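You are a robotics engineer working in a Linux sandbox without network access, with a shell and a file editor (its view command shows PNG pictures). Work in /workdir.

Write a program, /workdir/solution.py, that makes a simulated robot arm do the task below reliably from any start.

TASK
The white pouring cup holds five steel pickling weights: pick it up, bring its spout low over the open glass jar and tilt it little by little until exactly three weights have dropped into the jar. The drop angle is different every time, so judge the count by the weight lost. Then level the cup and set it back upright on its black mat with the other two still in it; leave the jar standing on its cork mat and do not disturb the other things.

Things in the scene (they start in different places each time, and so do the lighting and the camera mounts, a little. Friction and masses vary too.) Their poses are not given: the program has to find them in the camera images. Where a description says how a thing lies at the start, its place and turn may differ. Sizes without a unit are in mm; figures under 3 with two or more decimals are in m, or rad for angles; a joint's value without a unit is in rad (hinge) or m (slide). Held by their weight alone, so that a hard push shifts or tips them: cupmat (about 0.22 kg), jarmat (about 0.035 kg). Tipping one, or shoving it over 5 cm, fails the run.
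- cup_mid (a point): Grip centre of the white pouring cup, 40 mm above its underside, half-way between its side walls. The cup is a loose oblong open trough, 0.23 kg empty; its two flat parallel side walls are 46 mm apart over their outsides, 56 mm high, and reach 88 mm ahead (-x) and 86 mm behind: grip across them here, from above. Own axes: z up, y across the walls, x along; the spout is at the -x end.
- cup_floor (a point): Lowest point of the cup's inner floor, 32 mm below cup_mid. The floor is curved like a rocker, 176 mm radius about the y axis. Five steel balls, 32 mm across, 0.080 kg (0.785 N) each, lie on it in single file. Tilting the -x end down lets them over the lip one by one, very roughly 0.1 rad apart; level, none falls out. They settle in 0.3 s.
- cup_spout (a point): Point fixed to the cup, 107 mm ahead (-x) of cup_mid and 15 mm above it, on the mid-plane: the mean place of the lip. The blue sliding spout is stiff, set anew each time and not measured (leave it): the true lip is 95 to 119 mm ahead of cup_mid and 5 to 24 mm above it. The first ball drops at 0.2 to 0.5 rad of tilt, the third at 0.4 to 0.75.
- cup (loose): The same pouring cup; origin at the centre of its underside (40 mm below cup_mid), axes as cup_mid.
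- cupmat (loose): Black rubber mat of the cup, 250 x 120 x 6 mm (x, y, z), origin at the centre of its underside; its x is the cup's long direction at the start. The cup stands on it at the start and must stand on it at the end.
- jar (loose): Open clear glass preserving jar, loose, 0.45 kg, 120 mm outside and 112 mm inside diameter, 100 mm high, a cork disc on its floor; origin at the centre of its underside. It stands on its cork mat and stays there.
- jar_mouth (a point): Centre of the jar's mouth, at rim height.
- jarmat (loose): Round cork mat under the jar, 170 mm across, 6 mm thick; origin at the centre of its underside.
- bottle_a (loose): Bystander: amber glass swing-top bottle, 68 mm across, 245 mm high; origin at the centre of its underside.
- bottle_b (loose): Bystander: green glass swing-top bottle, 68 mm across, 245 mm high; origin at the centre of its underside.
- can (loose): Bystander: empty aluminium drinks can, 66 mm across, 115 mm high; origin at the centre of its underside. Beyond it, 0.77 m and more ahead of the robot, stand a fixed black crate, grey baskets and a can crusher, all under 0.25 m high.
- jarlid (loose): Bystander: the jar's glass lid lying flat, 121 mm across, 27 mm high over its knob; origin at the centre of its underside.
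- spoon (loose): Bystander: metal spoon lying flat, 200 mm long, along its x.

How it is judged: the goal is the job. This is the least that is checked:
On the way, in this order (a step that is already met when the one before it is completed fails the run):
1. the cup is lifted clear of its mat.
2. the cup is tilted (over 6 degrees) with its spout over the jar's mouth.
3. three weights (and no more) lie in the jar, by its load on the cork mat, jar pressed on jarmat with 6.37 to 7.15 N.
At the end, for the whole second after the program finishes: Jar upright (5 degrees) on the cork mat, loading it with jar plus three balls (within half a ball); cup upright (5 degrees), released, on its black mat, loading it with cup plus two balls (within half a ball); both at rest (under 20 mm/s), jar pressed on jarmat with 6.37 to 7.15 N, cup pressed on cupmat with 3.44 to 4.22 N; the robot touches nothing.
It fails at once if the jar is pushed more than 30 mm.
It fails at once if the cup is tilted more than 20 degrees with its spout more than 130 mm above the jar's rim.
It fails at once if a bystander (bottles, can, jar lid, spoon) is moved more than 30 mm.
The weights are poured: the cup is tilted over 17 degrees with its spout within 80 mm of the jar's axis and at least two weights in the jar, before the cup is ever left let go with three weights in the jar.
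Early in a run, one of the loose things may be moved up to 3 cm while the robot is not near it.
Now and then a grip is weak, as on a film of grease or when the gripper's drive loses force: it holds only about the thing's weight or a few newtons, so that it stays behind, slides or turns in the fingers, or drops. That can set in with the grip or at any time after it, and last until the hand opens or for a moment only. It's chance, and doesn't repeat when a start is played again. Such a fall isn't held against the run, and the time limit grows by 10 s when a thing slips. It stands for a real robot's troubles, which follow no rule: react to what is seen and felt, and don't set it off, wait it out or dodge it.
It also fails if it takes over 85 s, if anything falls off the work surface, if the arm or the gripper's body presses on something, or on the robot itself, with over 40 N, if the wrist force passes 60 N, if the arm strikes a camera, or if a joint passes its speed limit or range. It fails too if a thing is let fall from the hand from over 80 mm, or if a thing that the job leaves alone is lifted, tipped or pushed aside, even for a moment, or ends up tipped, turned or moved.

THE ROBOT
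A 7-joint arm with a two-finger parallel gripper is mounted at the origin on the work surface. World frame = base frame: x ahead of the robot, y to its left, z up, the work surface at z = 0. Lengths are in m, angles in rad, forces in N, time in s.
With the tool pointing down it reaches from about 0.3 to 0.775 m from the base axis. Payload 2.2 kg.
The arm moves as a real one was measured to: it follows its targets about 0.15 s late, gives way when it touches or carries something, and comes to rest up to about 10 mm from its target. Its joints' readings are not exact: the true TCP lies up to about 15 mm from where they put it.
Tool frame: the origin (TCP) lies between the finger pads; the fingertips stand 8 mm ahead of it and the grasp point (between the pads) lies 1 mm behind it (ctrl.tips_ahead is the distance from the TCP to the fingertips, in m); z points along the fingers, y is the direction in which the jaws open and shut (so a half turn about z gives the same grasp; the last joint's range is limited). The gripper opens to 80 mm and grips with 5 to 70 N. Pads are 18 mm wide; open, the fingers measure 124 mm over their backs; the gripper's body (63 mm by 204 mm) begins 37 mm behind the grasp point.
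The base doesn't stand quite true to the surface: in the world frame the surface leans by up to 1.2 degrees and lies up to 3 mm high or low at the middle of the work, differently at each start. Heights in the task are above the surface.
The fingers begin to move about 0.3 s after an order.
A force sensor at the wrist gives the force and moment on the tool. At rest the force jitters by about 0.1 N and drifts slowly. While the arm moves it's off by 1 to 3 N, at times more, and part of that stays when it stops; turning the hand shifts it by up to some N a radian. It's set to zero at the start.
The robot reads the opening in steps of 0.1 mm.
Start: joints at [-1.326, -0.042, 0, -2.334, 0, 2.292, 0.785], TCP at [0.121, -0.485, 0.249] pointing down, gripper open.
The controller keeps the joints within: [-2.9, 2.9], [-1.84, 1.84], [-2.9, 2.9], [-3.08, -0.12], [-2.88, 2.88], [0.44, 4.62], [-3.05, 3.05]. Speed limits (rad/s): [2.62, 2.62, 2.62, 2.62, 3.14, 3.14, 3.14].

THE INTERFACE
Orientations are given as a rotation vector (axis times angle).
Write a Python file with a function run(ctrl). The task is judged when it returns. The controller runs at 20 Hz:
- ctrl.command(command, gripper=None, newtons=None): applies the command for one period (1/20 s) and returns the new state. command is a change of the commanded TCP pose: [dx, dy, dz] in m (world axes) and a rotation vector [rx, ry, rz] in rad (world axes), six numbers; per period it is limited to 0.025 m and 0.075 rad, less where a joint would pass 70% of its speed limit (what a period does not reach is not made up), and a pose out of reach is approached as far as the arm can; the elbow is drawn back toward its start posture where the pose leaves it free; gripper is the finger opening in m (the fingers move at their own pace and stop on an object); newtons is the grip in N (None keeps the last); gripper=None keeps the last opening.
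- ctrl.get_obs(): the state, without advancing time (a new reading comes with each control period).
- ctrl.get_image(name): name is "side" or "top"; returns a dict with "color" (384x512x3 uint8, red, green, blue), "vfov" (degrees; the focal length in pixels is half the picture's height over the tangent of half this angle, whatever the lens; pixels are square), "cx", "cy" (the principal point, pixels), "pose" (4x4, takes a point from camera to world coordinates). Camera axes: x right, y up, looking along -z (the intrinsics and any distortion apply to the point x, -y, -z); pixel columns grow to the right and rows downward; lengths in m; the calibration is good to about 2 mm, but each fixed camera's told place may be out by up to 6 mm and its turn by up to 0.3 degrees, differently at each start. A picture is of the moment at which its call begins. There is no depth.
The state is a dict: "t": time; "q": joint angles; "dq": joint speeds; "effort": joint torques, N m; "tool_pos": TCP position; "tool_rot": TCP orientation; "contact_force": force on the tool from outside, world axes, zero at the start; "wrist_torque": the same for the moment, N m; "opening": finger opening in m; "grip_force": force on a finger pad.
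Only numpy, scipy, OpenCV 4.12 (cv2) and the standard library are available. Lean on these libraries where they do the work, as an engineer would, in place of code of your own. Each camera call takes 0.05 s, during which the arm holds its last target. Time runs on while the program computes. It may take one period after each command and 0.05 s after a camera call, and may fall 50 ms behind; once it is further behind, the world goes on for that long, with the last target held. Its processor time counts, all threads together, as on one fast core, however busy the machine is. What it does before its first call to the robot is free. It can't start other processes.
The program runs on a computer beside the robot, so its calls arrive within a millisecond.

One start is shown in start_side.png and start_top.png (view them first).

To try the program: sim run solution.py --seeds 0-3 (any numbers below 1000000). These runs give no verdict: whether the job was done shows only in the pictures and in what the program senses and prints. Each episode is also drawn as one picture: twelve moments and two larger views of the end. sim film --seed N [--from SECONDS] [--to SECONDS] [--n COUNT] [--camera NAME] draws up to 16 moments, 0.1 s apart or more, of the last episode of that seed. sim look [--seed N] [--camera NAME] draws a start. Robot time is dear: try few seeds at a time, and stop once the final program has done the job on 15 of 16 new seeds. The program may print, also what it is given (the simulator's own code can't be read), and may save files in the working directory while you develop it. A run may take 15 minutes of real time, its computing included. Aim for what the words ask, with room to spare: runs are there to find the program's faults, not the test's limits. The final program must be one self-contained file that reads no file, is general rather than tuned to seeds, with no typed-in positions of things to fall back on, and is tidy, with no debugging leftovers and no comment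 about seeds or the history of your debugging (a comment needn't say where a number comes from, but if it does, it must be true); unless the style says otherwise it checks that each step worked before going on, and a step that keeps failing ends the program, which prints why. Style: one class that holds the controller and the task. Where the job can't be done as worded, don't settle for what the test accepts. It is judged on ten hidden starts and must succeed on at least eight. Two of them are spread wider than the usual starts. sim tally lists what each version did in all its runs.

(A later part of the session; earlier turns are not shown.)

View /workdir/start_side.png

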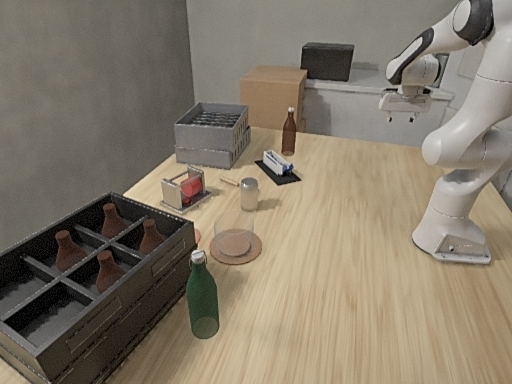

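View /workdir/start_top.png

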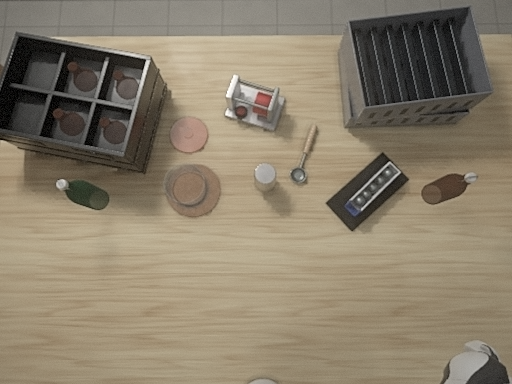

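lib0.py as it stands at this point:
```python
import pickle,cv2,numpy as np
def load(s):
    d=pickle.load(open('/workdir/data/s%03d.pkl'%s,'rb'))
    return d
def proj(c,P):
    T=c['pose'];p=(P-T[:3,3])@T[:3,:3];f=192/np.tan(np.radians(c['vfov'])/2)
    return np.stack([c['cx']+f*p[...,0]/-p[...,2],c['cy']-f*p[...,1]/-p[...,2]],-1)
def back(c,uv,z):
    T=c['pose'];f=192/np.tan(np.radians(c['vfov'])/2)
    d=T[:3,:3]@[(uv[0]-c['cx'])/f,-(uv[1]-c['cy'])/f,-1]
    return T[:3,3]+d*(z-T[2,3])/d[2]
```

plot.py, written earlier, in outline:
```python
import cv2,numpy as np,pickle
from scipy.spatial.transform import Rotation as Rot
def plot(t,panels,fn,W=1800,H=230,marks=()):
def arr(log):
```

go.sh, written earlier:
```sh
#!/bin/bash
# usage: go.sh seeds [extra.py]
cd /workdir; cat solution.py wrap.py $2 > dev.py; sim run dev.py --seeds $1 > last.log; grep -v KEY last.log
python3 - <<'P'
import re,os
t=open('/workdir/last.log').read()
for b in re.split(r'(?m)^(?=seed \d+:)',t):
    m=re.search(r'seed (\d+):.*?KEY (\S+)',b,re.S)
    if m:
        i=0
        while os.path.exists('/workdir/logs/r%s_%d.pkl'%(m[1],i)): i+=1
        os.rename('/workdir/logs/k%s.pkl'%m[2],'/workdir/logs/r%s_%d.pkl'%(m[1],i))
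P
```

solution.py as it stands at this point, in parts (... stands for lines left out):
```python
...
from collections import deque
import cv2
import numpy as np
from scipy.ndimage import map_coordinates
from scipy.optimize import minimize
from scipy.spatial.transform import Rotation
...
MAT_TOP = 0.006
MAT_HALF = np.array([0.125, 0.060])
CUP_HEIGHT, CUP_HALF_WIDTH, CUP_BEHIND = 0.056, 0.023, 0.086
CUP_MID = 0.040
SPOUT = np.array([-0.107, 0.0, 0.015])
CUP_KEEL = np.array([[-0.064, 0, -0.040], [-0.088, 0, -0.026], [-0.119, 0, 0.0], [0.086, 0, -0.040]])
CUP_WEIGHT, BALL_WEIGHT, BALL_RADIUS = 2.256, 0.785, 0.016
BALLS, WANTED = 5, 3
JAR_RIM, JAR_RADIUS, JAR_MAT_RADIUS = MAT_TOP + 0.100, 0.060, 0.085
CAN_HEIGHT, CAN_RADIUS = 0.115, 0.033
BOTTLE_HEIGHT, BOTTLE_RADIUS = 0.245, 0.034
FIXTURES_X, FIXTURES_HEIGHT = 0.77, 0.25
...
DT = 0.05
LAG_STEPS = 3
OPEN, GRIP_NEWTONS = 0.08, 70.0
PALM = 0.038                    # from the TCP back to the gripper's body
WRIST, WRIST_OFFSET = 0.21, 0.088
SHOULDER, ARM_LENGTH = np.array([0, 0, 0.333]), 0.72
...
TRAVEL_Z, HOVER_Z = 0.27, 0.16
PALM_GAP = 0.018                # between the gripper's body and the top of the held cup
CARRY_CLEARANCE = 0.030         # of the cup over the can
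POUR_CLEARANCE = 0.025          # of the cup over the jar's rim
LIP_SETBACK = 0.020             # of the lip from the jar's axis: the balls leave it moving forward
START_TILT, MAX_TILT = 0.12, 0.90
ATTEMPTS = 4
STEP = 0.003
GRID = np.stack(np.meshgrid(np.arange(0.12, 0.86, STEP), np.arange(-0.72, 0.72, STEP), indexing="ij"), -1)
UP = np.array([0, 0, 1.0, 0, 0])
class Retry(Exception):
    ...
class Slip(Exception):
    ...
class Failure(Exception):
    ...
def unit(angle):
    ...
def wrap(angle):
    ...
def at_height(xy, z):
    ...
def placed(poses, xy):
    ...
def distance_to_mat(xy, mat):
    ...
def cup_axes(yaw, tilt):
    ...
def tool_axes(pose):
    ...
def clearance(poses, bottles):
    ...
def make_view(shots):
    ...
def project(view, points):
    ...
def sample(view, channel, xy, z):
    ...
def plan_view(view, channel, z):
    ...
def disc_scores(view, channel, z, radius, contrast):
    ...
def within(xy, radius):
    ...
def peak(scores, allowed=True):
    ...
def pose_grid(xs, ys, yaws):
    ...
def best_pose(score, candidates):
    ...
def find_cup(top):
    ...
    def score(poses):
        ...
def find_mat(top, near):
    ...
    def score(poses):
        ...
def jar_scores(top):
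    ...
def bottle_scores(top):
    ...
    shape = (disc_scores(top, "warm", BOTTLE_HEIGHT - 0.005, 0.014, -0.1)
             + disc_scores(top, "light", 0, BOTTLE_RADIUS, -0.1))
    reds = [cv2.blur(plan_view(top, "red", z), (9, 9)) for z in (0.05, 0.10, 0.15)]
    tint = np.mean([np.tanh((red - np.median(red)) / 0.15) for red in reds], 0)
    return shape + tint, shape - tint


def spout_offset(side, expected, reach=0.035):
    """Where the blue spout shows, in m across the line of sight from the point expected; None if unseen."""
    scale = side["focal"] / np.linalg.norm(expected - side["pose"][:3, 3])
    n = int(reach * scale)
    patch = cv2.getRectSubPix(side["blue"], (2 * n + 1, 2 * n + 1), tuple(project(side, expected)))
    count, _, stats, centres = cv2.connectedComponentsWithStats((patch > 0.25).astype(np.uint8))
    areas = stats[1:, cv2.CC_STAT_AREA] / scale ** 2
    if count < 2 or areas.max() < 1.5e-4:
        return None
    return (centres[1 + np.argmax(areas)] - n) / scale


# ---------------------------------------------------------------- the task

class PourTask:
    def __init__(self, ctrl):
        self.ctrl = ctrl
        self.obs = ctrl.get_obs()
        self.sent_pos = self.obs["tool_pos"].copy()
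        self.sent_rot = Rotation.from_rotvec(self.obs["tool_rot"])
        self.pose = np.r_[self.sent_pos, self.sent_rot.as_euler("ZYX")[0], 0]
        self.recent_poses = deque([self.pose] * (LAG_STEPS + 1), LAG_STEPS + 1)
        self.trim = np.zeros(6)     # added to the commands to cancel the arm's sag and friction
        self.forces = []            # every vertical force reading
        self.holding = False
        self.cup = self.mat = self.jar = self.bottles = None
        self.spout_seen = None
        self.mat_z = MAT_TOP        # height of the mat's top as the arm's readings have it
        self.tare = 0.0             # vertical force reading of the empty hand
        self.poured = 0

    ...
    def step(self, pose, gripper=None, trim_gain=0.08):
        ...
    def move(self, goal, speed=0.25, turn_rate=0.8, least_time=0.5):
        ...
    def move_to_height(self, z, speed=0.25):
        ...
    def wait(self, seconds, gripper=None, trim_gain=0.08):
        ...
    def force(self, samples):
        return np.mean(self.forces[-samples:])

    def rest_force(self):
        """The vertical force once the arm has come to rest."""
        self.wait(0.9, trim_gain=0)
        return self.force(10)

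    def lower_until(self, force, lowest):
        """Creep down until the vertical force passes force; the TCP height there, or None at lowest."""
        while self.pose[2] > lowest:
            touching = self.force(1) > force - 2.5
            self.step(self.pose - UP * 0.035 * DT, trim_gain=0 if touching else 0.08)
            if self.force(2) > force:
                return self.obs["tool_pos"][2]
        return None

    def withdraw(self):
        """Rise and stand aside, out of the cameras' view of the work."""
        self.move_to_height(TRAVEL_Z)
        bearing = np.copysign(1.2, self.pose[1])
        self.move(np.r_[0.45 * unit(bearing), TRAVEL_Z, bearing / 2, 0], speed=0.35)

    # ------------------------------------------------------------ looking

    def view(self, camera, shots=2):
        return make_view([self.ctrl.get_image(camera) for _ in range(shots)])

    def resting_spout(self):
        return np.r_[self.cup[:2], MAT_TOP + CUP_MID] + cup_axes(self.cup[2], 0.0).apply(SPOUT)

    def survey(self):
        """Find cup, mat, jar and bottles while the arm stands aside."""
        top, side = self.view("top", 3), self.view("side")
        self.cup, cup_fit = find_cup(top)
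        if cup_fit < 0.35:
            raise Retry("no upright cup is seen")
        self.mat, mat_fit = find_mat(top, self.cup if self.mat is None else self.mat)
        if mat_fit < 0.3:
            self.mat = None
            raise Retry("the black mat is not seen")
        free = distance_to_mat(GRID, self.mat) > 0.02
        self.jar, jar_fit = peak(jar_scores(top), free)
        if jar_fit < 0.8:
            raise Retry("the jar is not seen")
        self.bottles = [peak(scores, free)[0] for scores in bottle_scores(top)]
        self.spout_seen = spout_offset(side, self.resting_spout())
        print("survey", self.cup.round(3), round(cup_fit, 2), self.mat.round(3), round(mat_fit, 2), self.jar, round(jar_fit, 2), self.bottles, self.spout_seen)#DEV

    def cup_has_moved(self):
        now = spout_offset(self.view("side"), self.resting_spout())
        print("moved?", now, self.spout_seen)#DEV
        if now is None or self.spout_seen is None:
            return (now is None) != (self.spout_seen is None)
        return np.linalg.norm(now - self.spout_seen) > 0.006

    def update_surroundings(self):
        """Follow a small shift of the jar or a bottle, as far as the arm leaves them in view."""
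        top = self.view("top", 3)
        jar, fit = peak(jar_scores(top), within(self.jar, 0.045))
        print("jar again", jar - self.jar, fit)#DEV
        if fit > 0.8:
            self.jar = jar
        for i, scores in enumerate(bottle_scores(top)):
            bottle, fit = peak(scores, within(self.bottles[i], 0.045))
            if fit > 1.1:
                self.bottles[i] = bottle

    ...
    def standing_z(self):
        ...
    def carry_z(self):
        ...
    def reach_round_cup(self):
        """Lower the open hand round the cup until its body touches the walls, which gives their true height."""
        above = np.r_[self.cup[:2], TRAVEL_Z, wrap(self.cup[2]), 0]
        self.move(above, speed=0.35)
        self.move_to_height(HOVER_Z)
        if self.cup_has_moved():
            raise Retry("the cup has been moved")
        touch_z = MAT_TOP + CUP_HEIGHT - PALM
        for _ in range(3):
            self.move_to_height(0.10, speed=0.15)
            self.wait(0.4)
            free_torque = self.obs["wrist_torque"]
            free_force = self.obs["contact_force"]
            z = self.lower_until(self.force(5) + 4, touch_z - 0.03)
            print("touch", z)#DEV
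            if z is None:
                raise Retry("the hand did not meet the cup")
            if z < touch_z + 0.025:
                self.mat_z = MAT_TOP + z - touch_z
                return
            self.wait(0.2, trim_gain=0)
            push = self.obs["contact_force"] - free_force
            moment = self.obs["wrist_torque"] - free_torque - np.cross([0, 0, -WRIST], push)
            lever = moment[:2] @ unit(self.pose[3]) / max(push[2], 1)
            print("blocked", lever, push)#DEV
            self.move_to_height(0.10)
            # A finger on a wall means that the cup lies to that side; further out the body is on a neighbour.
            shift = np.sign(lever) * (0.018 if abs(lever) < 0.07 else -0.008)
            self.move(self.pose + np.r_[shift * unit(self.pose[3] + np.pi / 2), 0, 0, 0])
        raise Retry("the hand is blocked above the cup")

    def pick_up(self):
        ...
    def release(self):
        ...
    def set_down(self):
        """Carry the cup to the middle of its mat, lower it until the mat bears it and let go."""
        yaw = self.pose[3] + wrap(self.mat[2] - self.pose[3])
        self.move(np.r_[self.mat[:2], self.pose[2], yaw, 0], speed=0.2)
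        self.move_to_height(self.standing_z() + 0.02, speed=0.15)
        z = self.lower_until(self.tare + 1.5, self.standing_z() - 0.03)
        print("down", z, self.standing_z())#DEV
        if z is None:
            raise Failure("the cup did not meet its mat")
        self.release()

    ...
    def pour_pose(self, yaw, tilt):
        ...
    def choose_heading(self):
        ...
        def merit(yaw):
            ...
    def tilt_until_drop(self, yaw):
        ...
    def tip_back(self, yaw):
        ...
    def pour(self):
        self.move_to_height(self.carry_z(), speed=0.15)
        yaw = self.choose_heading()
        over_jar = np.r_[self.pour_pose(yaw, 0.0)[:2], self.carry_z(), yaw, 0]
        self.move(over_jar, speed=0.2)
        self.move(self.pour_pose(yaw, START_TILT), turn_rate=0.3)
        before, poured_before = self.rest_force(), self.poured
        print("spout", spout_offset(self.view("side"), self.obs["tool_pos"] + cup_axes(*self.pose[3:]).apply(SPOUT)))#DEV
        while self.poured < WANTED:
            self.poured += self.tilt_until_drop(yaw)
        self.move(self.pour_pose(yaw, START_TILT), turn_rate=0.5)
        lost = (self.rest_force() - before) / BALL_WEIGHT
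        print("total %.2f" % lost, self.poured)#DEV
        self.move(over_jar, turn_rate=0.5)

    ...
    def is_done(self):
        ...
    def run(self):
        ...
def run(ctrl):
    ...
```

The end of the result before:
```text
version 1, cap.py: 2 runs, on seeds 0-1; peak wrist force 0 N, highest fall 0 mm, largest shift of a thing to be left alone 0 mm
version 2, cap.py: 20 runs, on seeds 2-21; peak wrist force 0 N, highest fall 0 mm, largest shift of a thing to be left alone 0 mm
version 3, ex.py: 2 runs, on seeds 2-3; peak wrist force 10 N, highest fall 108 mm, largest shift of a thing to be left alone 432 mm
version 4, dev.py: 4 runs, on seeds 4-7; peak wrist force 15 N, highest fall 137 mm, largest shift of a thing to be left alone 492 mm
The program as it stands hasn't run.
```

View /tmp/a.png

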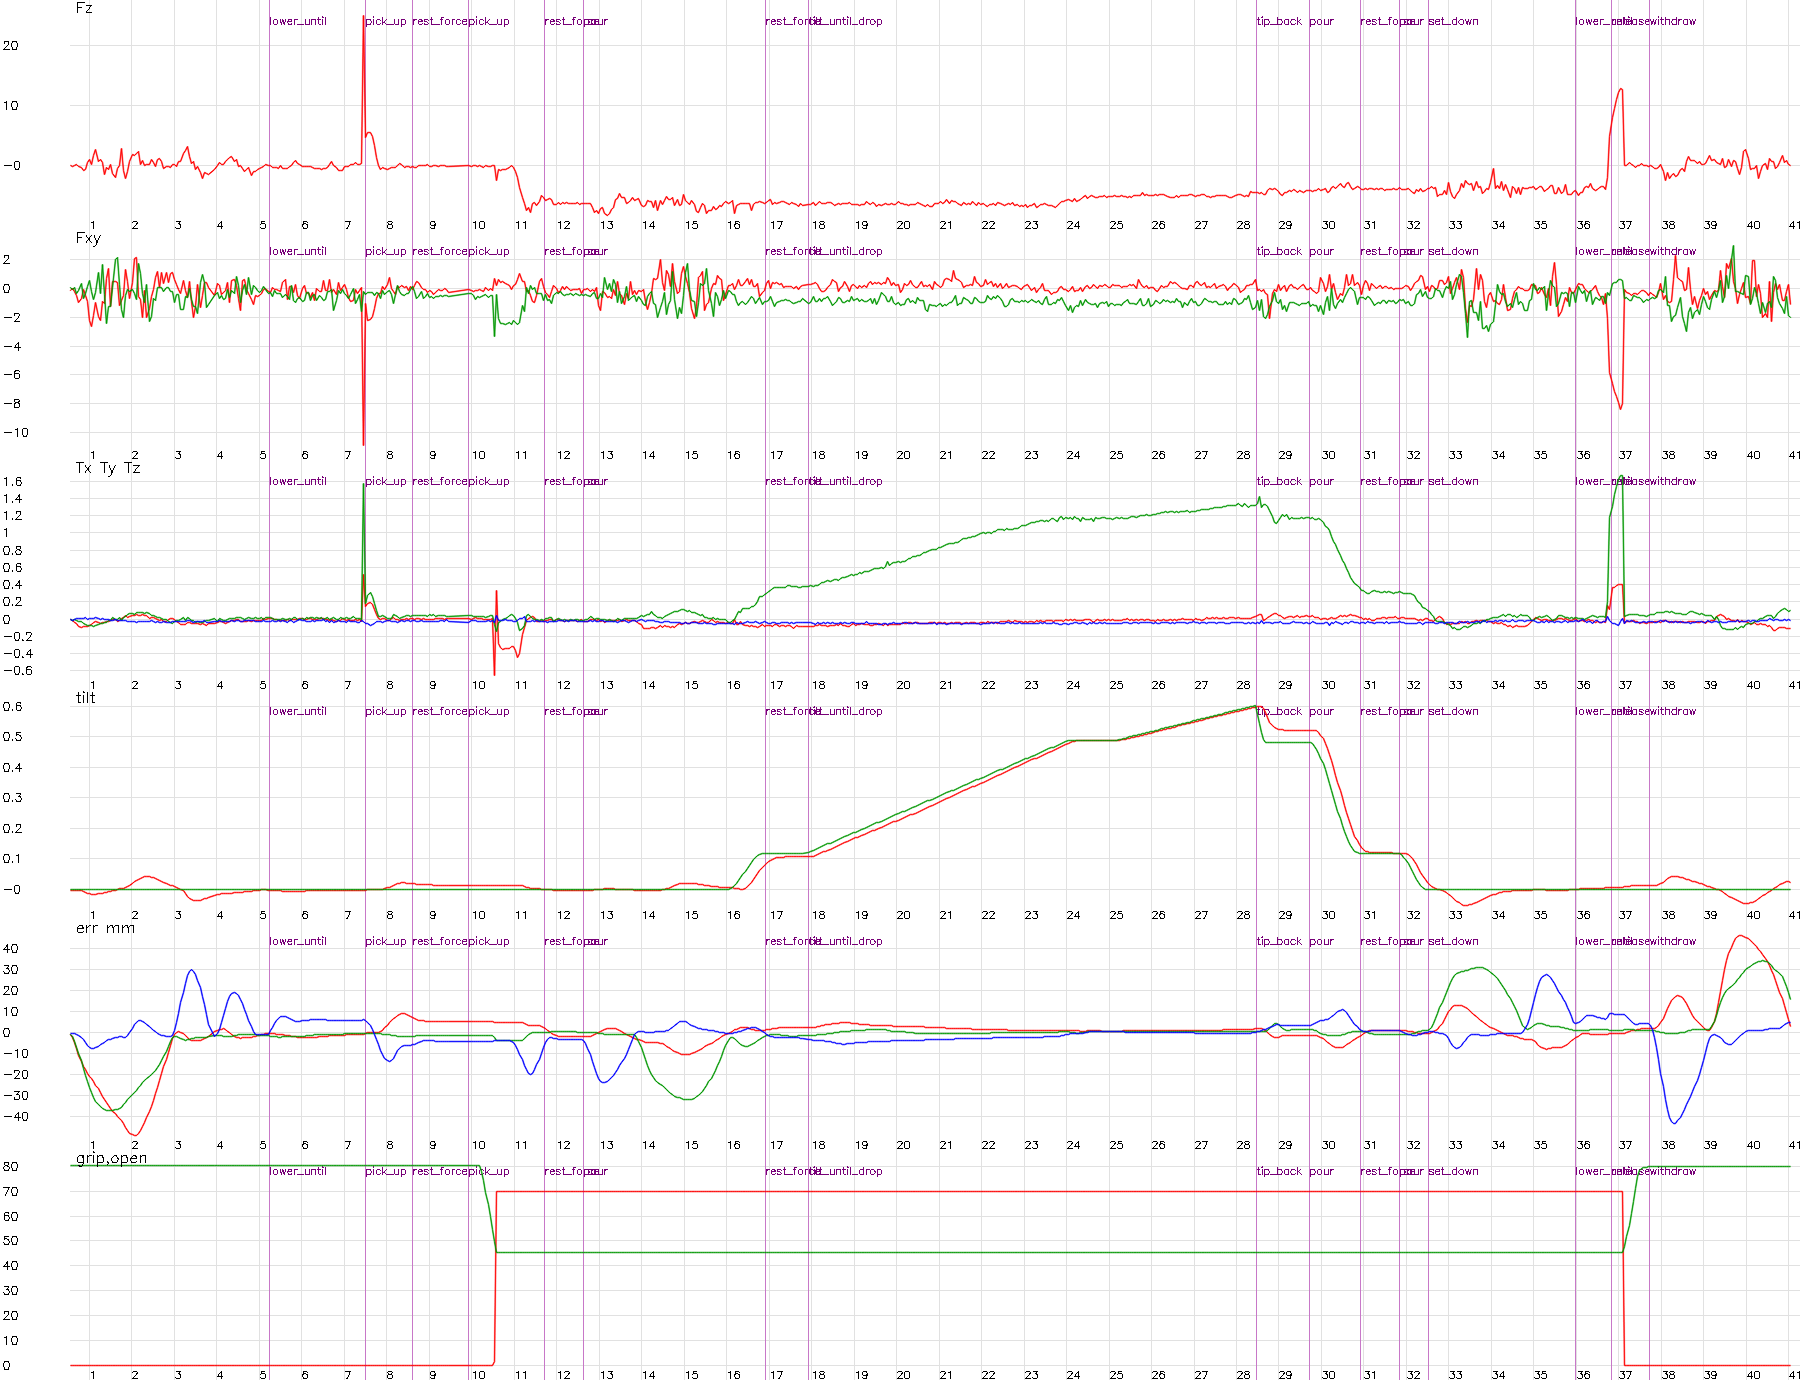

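```bash
cd /workdir; cat > t8.py <<'E'
import pickle,glob,sys
from solution import *
rows=[]
for f in sys.argv[1:]:
    log,ims=pickle.load(open('logs/r%s.pkl'%f,'rb'))
    tops=[i[3] for i in ims if i[1]=='top' and i[0]=='survey']
    row=[]
    for sh in (tops[:3],tops[-3:]):
        top=make_view(sh);c,_=find_cup(top);j,_=peak(jar_scores(top))
        rgb=np.mean([s['color'] for s in sh],0).astype(np.uint8)[...,::-1].copy()
        for P,w in((np.r_[j,.03],50),(np.r_[c[:2],.04],70)):
            u=tuple(project(top,P))
            row.append(cv2.resize(cv2.getRectSubPix(rgb,(w,w),u),(300,300),interpolation=cv2.INTER_CUBIC))
    u=tuple(project(top,np.r_[j,.03]))
    for ch,k in(('cork',600),('light',200)):
        p=cv2.getRectSubPix(top[ch],(50,50),u);row.append(cv2.cvtColor(cv2.resize(np.clip(128+(p-np.median(p))*k,0,255).astype(np.uint8),(300,300),interpolation=cv2.INTER_CUBIC),8))
    rows.append(np.hstack(row))
cv2.imwrite('/tmp/a.png',np.vstack(rows))
E
python3 t8.py 5_0 6_0 7_0
```

View /tmp/a.png

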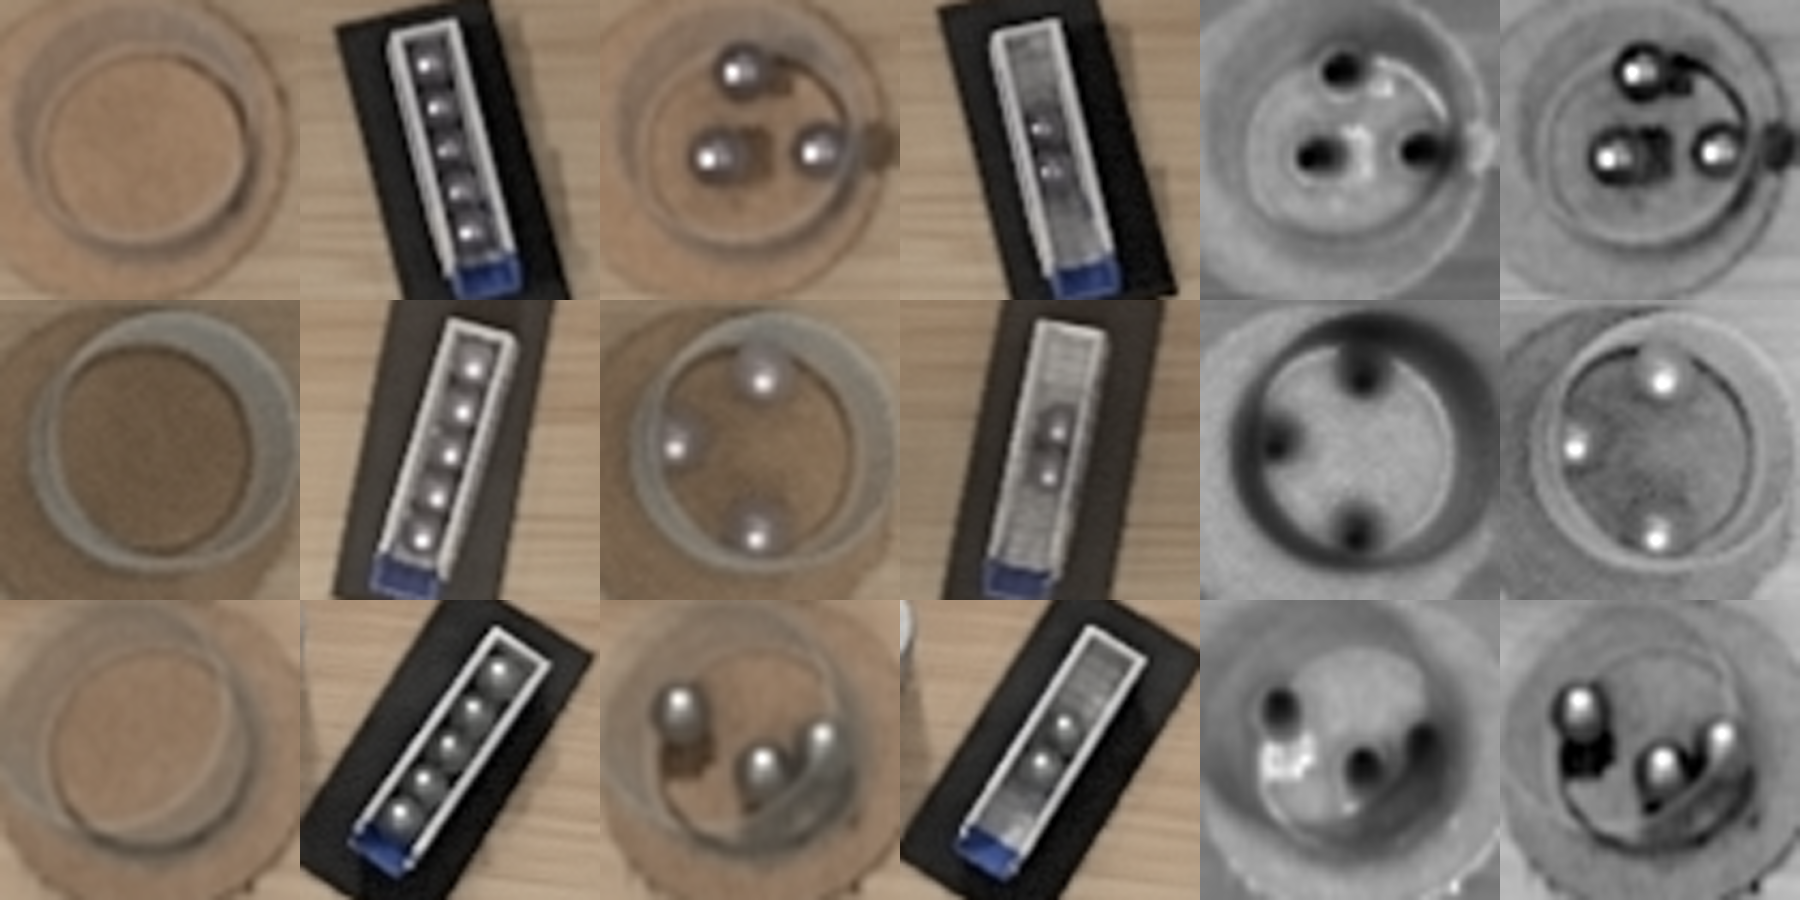

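```bash
cd /workdir; python3 - <<'E'
s=open('solution.py').read()
a=s.index('def spout_offset');b=s.index('# ---------------------------------------------------------------- the task')
s=s[:a]+'''def count_balls(top, jar):
    """The number of balls in the jar: each shows one glint, brighter than all round it."""
    z = 0.045
    light = plan_view(top, "light", z)
    ring = cv2.circle(np.zeros((7, 7), np.uint8), (3, 3), 3, 1)
    glints = light - cv2.dilate(light, ring)
    allowed = within(jar, JAR_RADIUS - 0.008)
    dbg = []#DEV
    for count in range(BALLS + 1):
        spot, strength = peak(glints, allowed)
        dbg.append(round(strength, 2))#DEV
        if strength < 0.15:
            break
        allowed &= ~within(spot, 1.2 * BALL_RADIUS)
    print("glints", dbg)#DEV
    return count


def blue_shift(before, now, point):
    """How far (m, across the line of sight) the blue pattern at point has shifted; 0 if it is hidden."""
    scale = now["focal"] / np.linalg.norm(point - now["pose"][:3, 3])
    half, reach = int(0.035 * scale), int(0.04 * scale)
    pattern, area = (cv2.getRectSubPix(np.clip(view["blue"], -0.3, 0.5), (2 * n + 1,) * 2, tuple(project(view, point)))
                     for view, n in ((before, half), (now, half + reach)))
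    _, match, _, where = cv2.minMaxLoc(cv2.matchTemplate(area, pattern, cv2.TM_CCOEFF_NORMED))
    print("shift", round(match, 2), np.subtract(where, reach))#DEV
    return np.linalg.norm(np.subtract(where, reach)) / scale if match > 0.7 else 0.0


'''+s[b:]
a=s.index('    def resting_spout');b=s.index('    def survey')
s=s[:a]+s[b:]
a=s.index('        self.spout_seen = spout_offset');b=s.index('    def update_surr')
s=s[:a]+'''        self.side_at_survey = side
        self.seen_in_jar = count_balls(top, self.jar)
        print("survey", self.cup.round(3), round(cup_fit, 2), self.mat.round(3), round(mat_fit, 2), self.jar, round(jar_fit, 2), self.seen_in_jar)#DEV

    def cup_has_moved(self):
        spout = np.r_[self.cup[:2], MAT_TOP + CUP_MID] + cup_axes(self.cup[2], 0.0).apply(SPOUT)
        return blue_shift(self.side_at_survey, self.view("side"), spout) > 0.006

'''+s[b:]
s=s.replace("self.spout_seen = None","self.side_at_survey = None")
s=''.join(l for l in s.splitlines(True) if 'print("spout"' not in l)
s=s.replace('''    def lower_until(self, force, lowest):
        """Creep down until the vertical force passes force; the TCP height there, or None at lowest."""
        while self.pose[2] > lowest:
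            touching = self.force(1) > force - 2.5
            self.step(self.pose - UP * 0.035 * DT, trim_gain=0 if touching else 0.08)
            if self.force(2) > force:
                return self.obs["tool_pos"][2]
        return None
''','''    def lower_until(self, force, expected):
        """Creep down until the vertical force passes force; the TCP height there, or None far below expected."""
        while self.pose[2] > expected - 0.03:
            speed = 0.035 if self.pose[2] > expected + 0.018 else 0.018
            touching = self.force(1) > force - 2.5
            self.step(self.pose - UP * speed * DT, trim_gain=0 if touching else 0.08)
            if self.force(2) > force:
                z = self.obs["tool_pos"][2]
                self.step(self.pose + UP * speed * DT * LAG_STEPS, trim_gain=0)
                return z
        return None
''')
s=s.replace("touch_z - 0.03)","touch_z)").replace("self.tare + 1.5, self.standing_z() - 0.03)","self.tare + 0.5, self.standing_z())")
open('solution.py','w').write(s)
E
cat > t9.py <<'E'
import pickle,glob,sys
from lib0 import load
from solution import *
if len(sys.argv)<2:
  for k in range(22):
    top=make_view(load(k)['top']);j,_=peak(jar_scores(top));count_balls(top,j)
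for f in sorted(glob.glob('logs/r*.pkl')):
    log,ims=pickle.load(open(f,'rb'));print(f)
    tops=[i[3] for i in ims if i[1]=='top' and i[0]=='survey'];top=make_view(tops[-3:]);j,_=peak(jar_scores(top));count_balls(top,j)
    c,_=find_cup(make_view(tops[:3]));sp=np.r_[c[:2],.046]+cup_axes(c[2],0.).apply(SPOUT)
    S=[i[3] for i in ims if i[1]=='side']
    for k in (2,4,len(S)-2): blue_shift(make_view(S[:2]),make_view(S[k:k+2]),sp)
E
python3 t9.py | tr '\n' ' ' | sed 's/logs/\nlogs/g'
```

```text
glints [0.03] glints [0.03] glints [0.03] glints [0.05] glints [0.06] glints [0.04] glints [0.06] glints [0.05] glints [0.04] glints [0.05] glints [0.03] glints [0.04] glints [0.04] glints [0.02] glints [0.04] glints [0.03] glints [0.08] glints [0.03] glints [0.03] glints [0.04] glints [0.05] glints [0.04] 
logs/r4_0.pkl glints [0.03] shift 1.0 [0 0] shift 0.99 [0 0] shift 0.67 [ 5 10] 
logs/r5_0.pkl glints [0.57, 0.5, 0.49, 0.05] shift 1.0 [0 0] shift 1.0 [0 0] shift 0.98 [3 1] 
logs/r6_0.pkl glints [0.51, 0.43, 0.41, 0.02] shift 1.0 [0 0] shift 1.0 [0 0] shift 0.98 [-1  0] 
logs/r7_0.pkl glints [0.6, 0.53, 0.45, 0.06] shift 0.99 [0 0] shift 0.99 [0 0] shift 0.99 [1 1]
```

```bash
cd /workdir; cat > brief.sh <<'E'
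#!/bin/bash
sed -e 's/  peaks (.*): //' -e '/printed:/d' -e '/drawn, picture/d' | tr -s ' ' | tr '\n' '|' | sed 's/|seed/\n\nseed/g'; echo
E
chmod +x brief.sh; ./go.sh 8-15 | ./brief.sh; cat > gf.py <<'E'
import sys,glob
from plot import *
for f in sys.argv[1:]:
    A=arr(pickle.load(open(f,'rb'))[0]);h=np.where(A['opening']<.05)[0]
    if len(h): h=h[4:-4];print(f,'grip min %.1f'%A['grip_force'][h].min(),'open',A['opening'][h].min().round(4),A['opening'][h].max().round(4),'Fmax %.1f'%np.linalg.norm(A['contact_force'],axis=1).max())
E
python3 gf.py logs/r{8,9,10,11,12,13,14,15}_0.pkl
```

```text
seed 8: ran (42.98 s, 0.73 s of it while the program computed)|{'wrist_N': 7.72, 'joint_speed': 0.33}| glints [0.04]| survey [ 0.501 0.17 -0.178] 0.72 [ 0.502 0.176 -0.115] 0.9 [ 0.456 -0.24 ] 1.35 0| shift 0.99 [0 0]| touch 0.029790642570706325| shift 0.99 [0 0]| jar again [0. 0.] 1.2087575197219849| load 6.142044159337335| heading 0.015522070962980083 0.0861352741110645| drop t 23.51 tilt 0.414| lost 2.06| drop t 27.91 tilt 0.529| lost 1.04| total 2.99 3| down 0.04519909272779649 0.047790642570706324| glints [0.41, 0.37, 0.36, 0.03]| survey [ 0.498 0.17 -0.111] 0.67 [ 0.502 0.176 -0.118] 0.9 [ 0.456 -0.24 ] 0.94 3| Done

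seed 9: ran (44.02 s, 0.67 s of it while the program computed)|{'wrist_N': 7.22, 'joint_speed': 0.41}| glints [0.05]| survey [ 0.547 -0.077 0.396] 0.76 [ 0.548 -0.077 0.495] 0.9 [0.552 0.237] 1.4 0| shift 1.0 [0 0]| touch 0.030954898944053223| shift 1.0 [0 0]| jar again [0. 0.] 1.4236114025115967| load 6.086403869384724| heading -0.894452476103984 0.04635448357542608| drop t 24.61 tilt 0.501| lost 2.10| drop t 28.91 tilt 0.613| lost 1.29| total 2.60 3| down 0.04861903709527885 0.04895489894405322| glints [0.56, 0.5, 0.46, 0.03]| survey [ 0.542 -0.073 0.484] 0.73 [ 0.548 -0.077 0.502] 0.92 [0.555 0.237] 1.32 3| Done

seed 10: ran (42.89 s, 0.69 s of it while the program computed)|{'wrist_N': 7.54, 'joint_speed': 0.33}| glints [0.03]| survey [ 0.504 0.159 -0.189] 0.81 [ 0.494 0.155 -0.206] 0.75 [ 0.537 -0.228] 1.48 0| shift 1.0 [0 0]| touch 0.033516108022875656| shift 1.0 [0 0]| jar again [0. 0.] 1.5725911855697632| load 6.136338779172058| heading -0.7015157018803483 0.05065966243965539| drop t 26.89 tilt 0.612| lost 3.09| total 3.19 3| down 0.048503046573413755 0.05151610802287565| glints [0.49, 0.48, 0.33, 0.03]| survey [ 0.492 0.156 -0.202] 0.66 [ 0.493 0.155 -0.205] 0.69 [ 0.537 -0.228] 1.26 3| Done

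seed 11: ran (44.28 s, 0.88 s of it while the program computed)|{'wrist_N': 7.16, 'joint_speed': 0.54}| glints [0.04]| survey [ 0.527 0.19 -0.194] 0.74 [ 0.527 0.192 -0.225] 0.9 [ 0.396 -0.18 ] 1.94 0| shift 0.99 [0 0]| touch 0.025598529479874888| shift 0.99 [0 0]| jar again [0.003 0. ] 1.8696179389953613| load 6.345118795451092| heading -0.023791425858279258 0.14316662567639696| drop t 23.25 tilt 0.378| lost 0.92| drop t 26.50 tilt 0.453| lost 0.86| drop t 29.20 tilt 0.509| lost 1.12| total 3.11 3| down 0.04030378643267746 0.04359852947987489| glints [0.35, 0.31, 0.24, 0.04]| survey [ 0.523 0.188 -0.221] 0.63 [ 0.527 0.192 -0.227] 0.91 [ 0.396 -0.18 ] 1.8 3| Done

seed 12: ran (42.13 s, 0.78 s of it while the program computed)|{'wrist_N': 7.2, 'joint_speed': 0.37}| glints [0.04]| survey [ 0.603 -0.292 -0.106] 0.84 [ 0.596 -0.282 -0.037] 0.9 [0.54 0.15] 1.66 0| shift 0.99 [0 0]| touch 0.036370749653806766| shift 0.98 [0 0]| jar again [0. 0.] 1.826574683189392| load 5.949351993718258| heading -0.7290531496615773 0.05114309813081566| drop t 24.79 tilt 0.552| lost 0.02| drop t 26.69 tilt 0.600| lost 3.15| total 2.97 3| down 0.05066503106005011 0.05437074965380677| glints [0.51, 0.46, 0.34, 0.04]| survey [ 0.592 -0.271 -0.049] 0.8 [ 0.597 -0.282 -0.03 ] 0.93 [0.54 0.153] 1.48 3| Done

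seed 13: ran (39.81 s, 0.71 s of it while the program computed)|{'wrist_N': 7.23, 'joint_speed': 0.41}| glints [0.02]| survey [ 0.523 -0.165 -0.365] 0.75 [ 0.514 -0.159 -0.281] 0.77 [0.501 0.117] 1.78 0| shift 1.0 [0 0]| touch 0.030091413738565137| shift 1.0 [0 0]| jar again [0. 0.] 1.8442976474761963| load 6.23715221703981| heading -0.2705787803349542 0.048130004815447186| drop t 24.93 tilt 0.576| lost 3.26| total 3.13 3| down 0.04490962150032948 0.04809141373856514| glints [0.51, 0.43, 0.41, 0.04]| survey [ 0.514 -0.146 -0.285] 0.67 [ 0.514 -0.159 -0.278] 0.78 [0.501 0.12 ] 1.55 3| Done

seed 14: ran (48.0 s, 0.8 s of it while the program computed)|{'wrist_N': 7.18, 'joint_speed': 0.28}| glints [0.04]| survey [ 0.391 -0.264 0.515] 0.86 [ 0.391 -0.27 0.493] 0.81 [0.585 0.207] 1.58 0| shift 0.99 [0 0]| touch 0.02974799263530675| shift 0.99 [0 0]| jar again [0. 0.] 1.5866119861602783| load 6.229375906039221| heading 1.3400971195097662 0.049867914427216754| drop t 26.77 tilt 0.531| lost 2.13| drop t 31.43 tilt 0.655| lost 1.03| total 3.20 3| down 0.04569074489403837 0.047747992635306755| glints [0.47, 0.38, 0.28, 0.04]| survey [ 0.386 -0.26 0.471] 0.74 [ 0.39 -0.27 0.484] 0.78 [0.585 0.204] 1.44 3| Done

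seed 15: ran (45.7 s, 0.75 s of it while the program computed)|{'wrist_N': 7.15, 'joint_speed': 0.46}| glints [0.03]| survey [ 0.596 -0.245 0.702] 0.8 [ 0.598 -0.236 0.714] 0.7 [0.447 0.171] 1.51 0| shift 0.99 [0 0]| touch 0.024895264303013927| shift 0.98 [0 0]| jar again [0. 0.] 1.5070019960403442| load 6.280132225990429| heading 0.06537365574479981 0.08910281036551196| drop t 25.62 tilt 0.483| lost 2.23| drop t 30.02 tilt 0.599| lost 1.06| total 3.19 3| down 0.040514600672290006 0.04289526430301392| glints [0.35, 0.34, 0.33, 0.06]| survey [ 0.589 -0.227 0.7 ] 0.74 [ 0.598 -0.235 0.714] 0.7 [0.447 0.171] 1.22 3| Done|8 run|
logs/r8_0.pkl grip min 69.1 open 0.0456 0.0456 Fmax 10.5
logs/r9_0.pkl grip min 31.3 open 0.0456 0.0458 Fmax 8.6
logs/r10_0.pkl grip min 69.9 open 0.0456 0.0456 Fmax 12.4
logs/r11_0.pkl grip min 69.8 open 0.0456 0.0456 Fmax 7.8
logs/r12_0.pkl grip min 67.8 open 0.0456 0.0456 Fmax 7.7
logs/r13_0.pkl grip min 69.4 open 0.0456 0.0456 Fmax 7.8
logs/r14_0.pkl grip min 69.8 open 0.0456 0.0456 Fmax 9.7
logs/r15_0.pkl grip min 69.3 open 0.0456 0.0456 Fmax 7.7
```

```bash
cd /workdir; python3 plot.py logs/r9_0.pkl /tmp/a.png 9 42; cat > t10.py <<'E'
from plot import *
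import sys
P=[]
for f in sys.argv[1:]:
    log=pickle.load(open('logs/r%s.pkl'%f,'rb'))[0]
    A=arr(log);i=np.where(A['tag']=='tip_back')[0][-1]
    sl=slice(i-220,i+20);R=Rot.from_rotvec(A['tool_rot']).as_matrix();tilt=np.arcsin(R[:,2,0]);ty=-(A['wrist_torque']*R[:,:,1]).sum(1)
    F=A['contact_force'][sl,2];T=(ty-1.9*np.sin(tilt))[sl]
    P.append((f+' balls lost (r), torque*10 (g), tilt*5 (b)',[(F-F[:20].mean())/.785,(T-T[:20].mean())*10,tilt[sl]*5]))
plot(np.arange(240)*.05,P,'/tmp/b.png',H=250)
E
python3 t10.py 10_0 12_0 13_0 9_0 11_0 15_0
```

View /tmp/a.png

View /tmp/b.png

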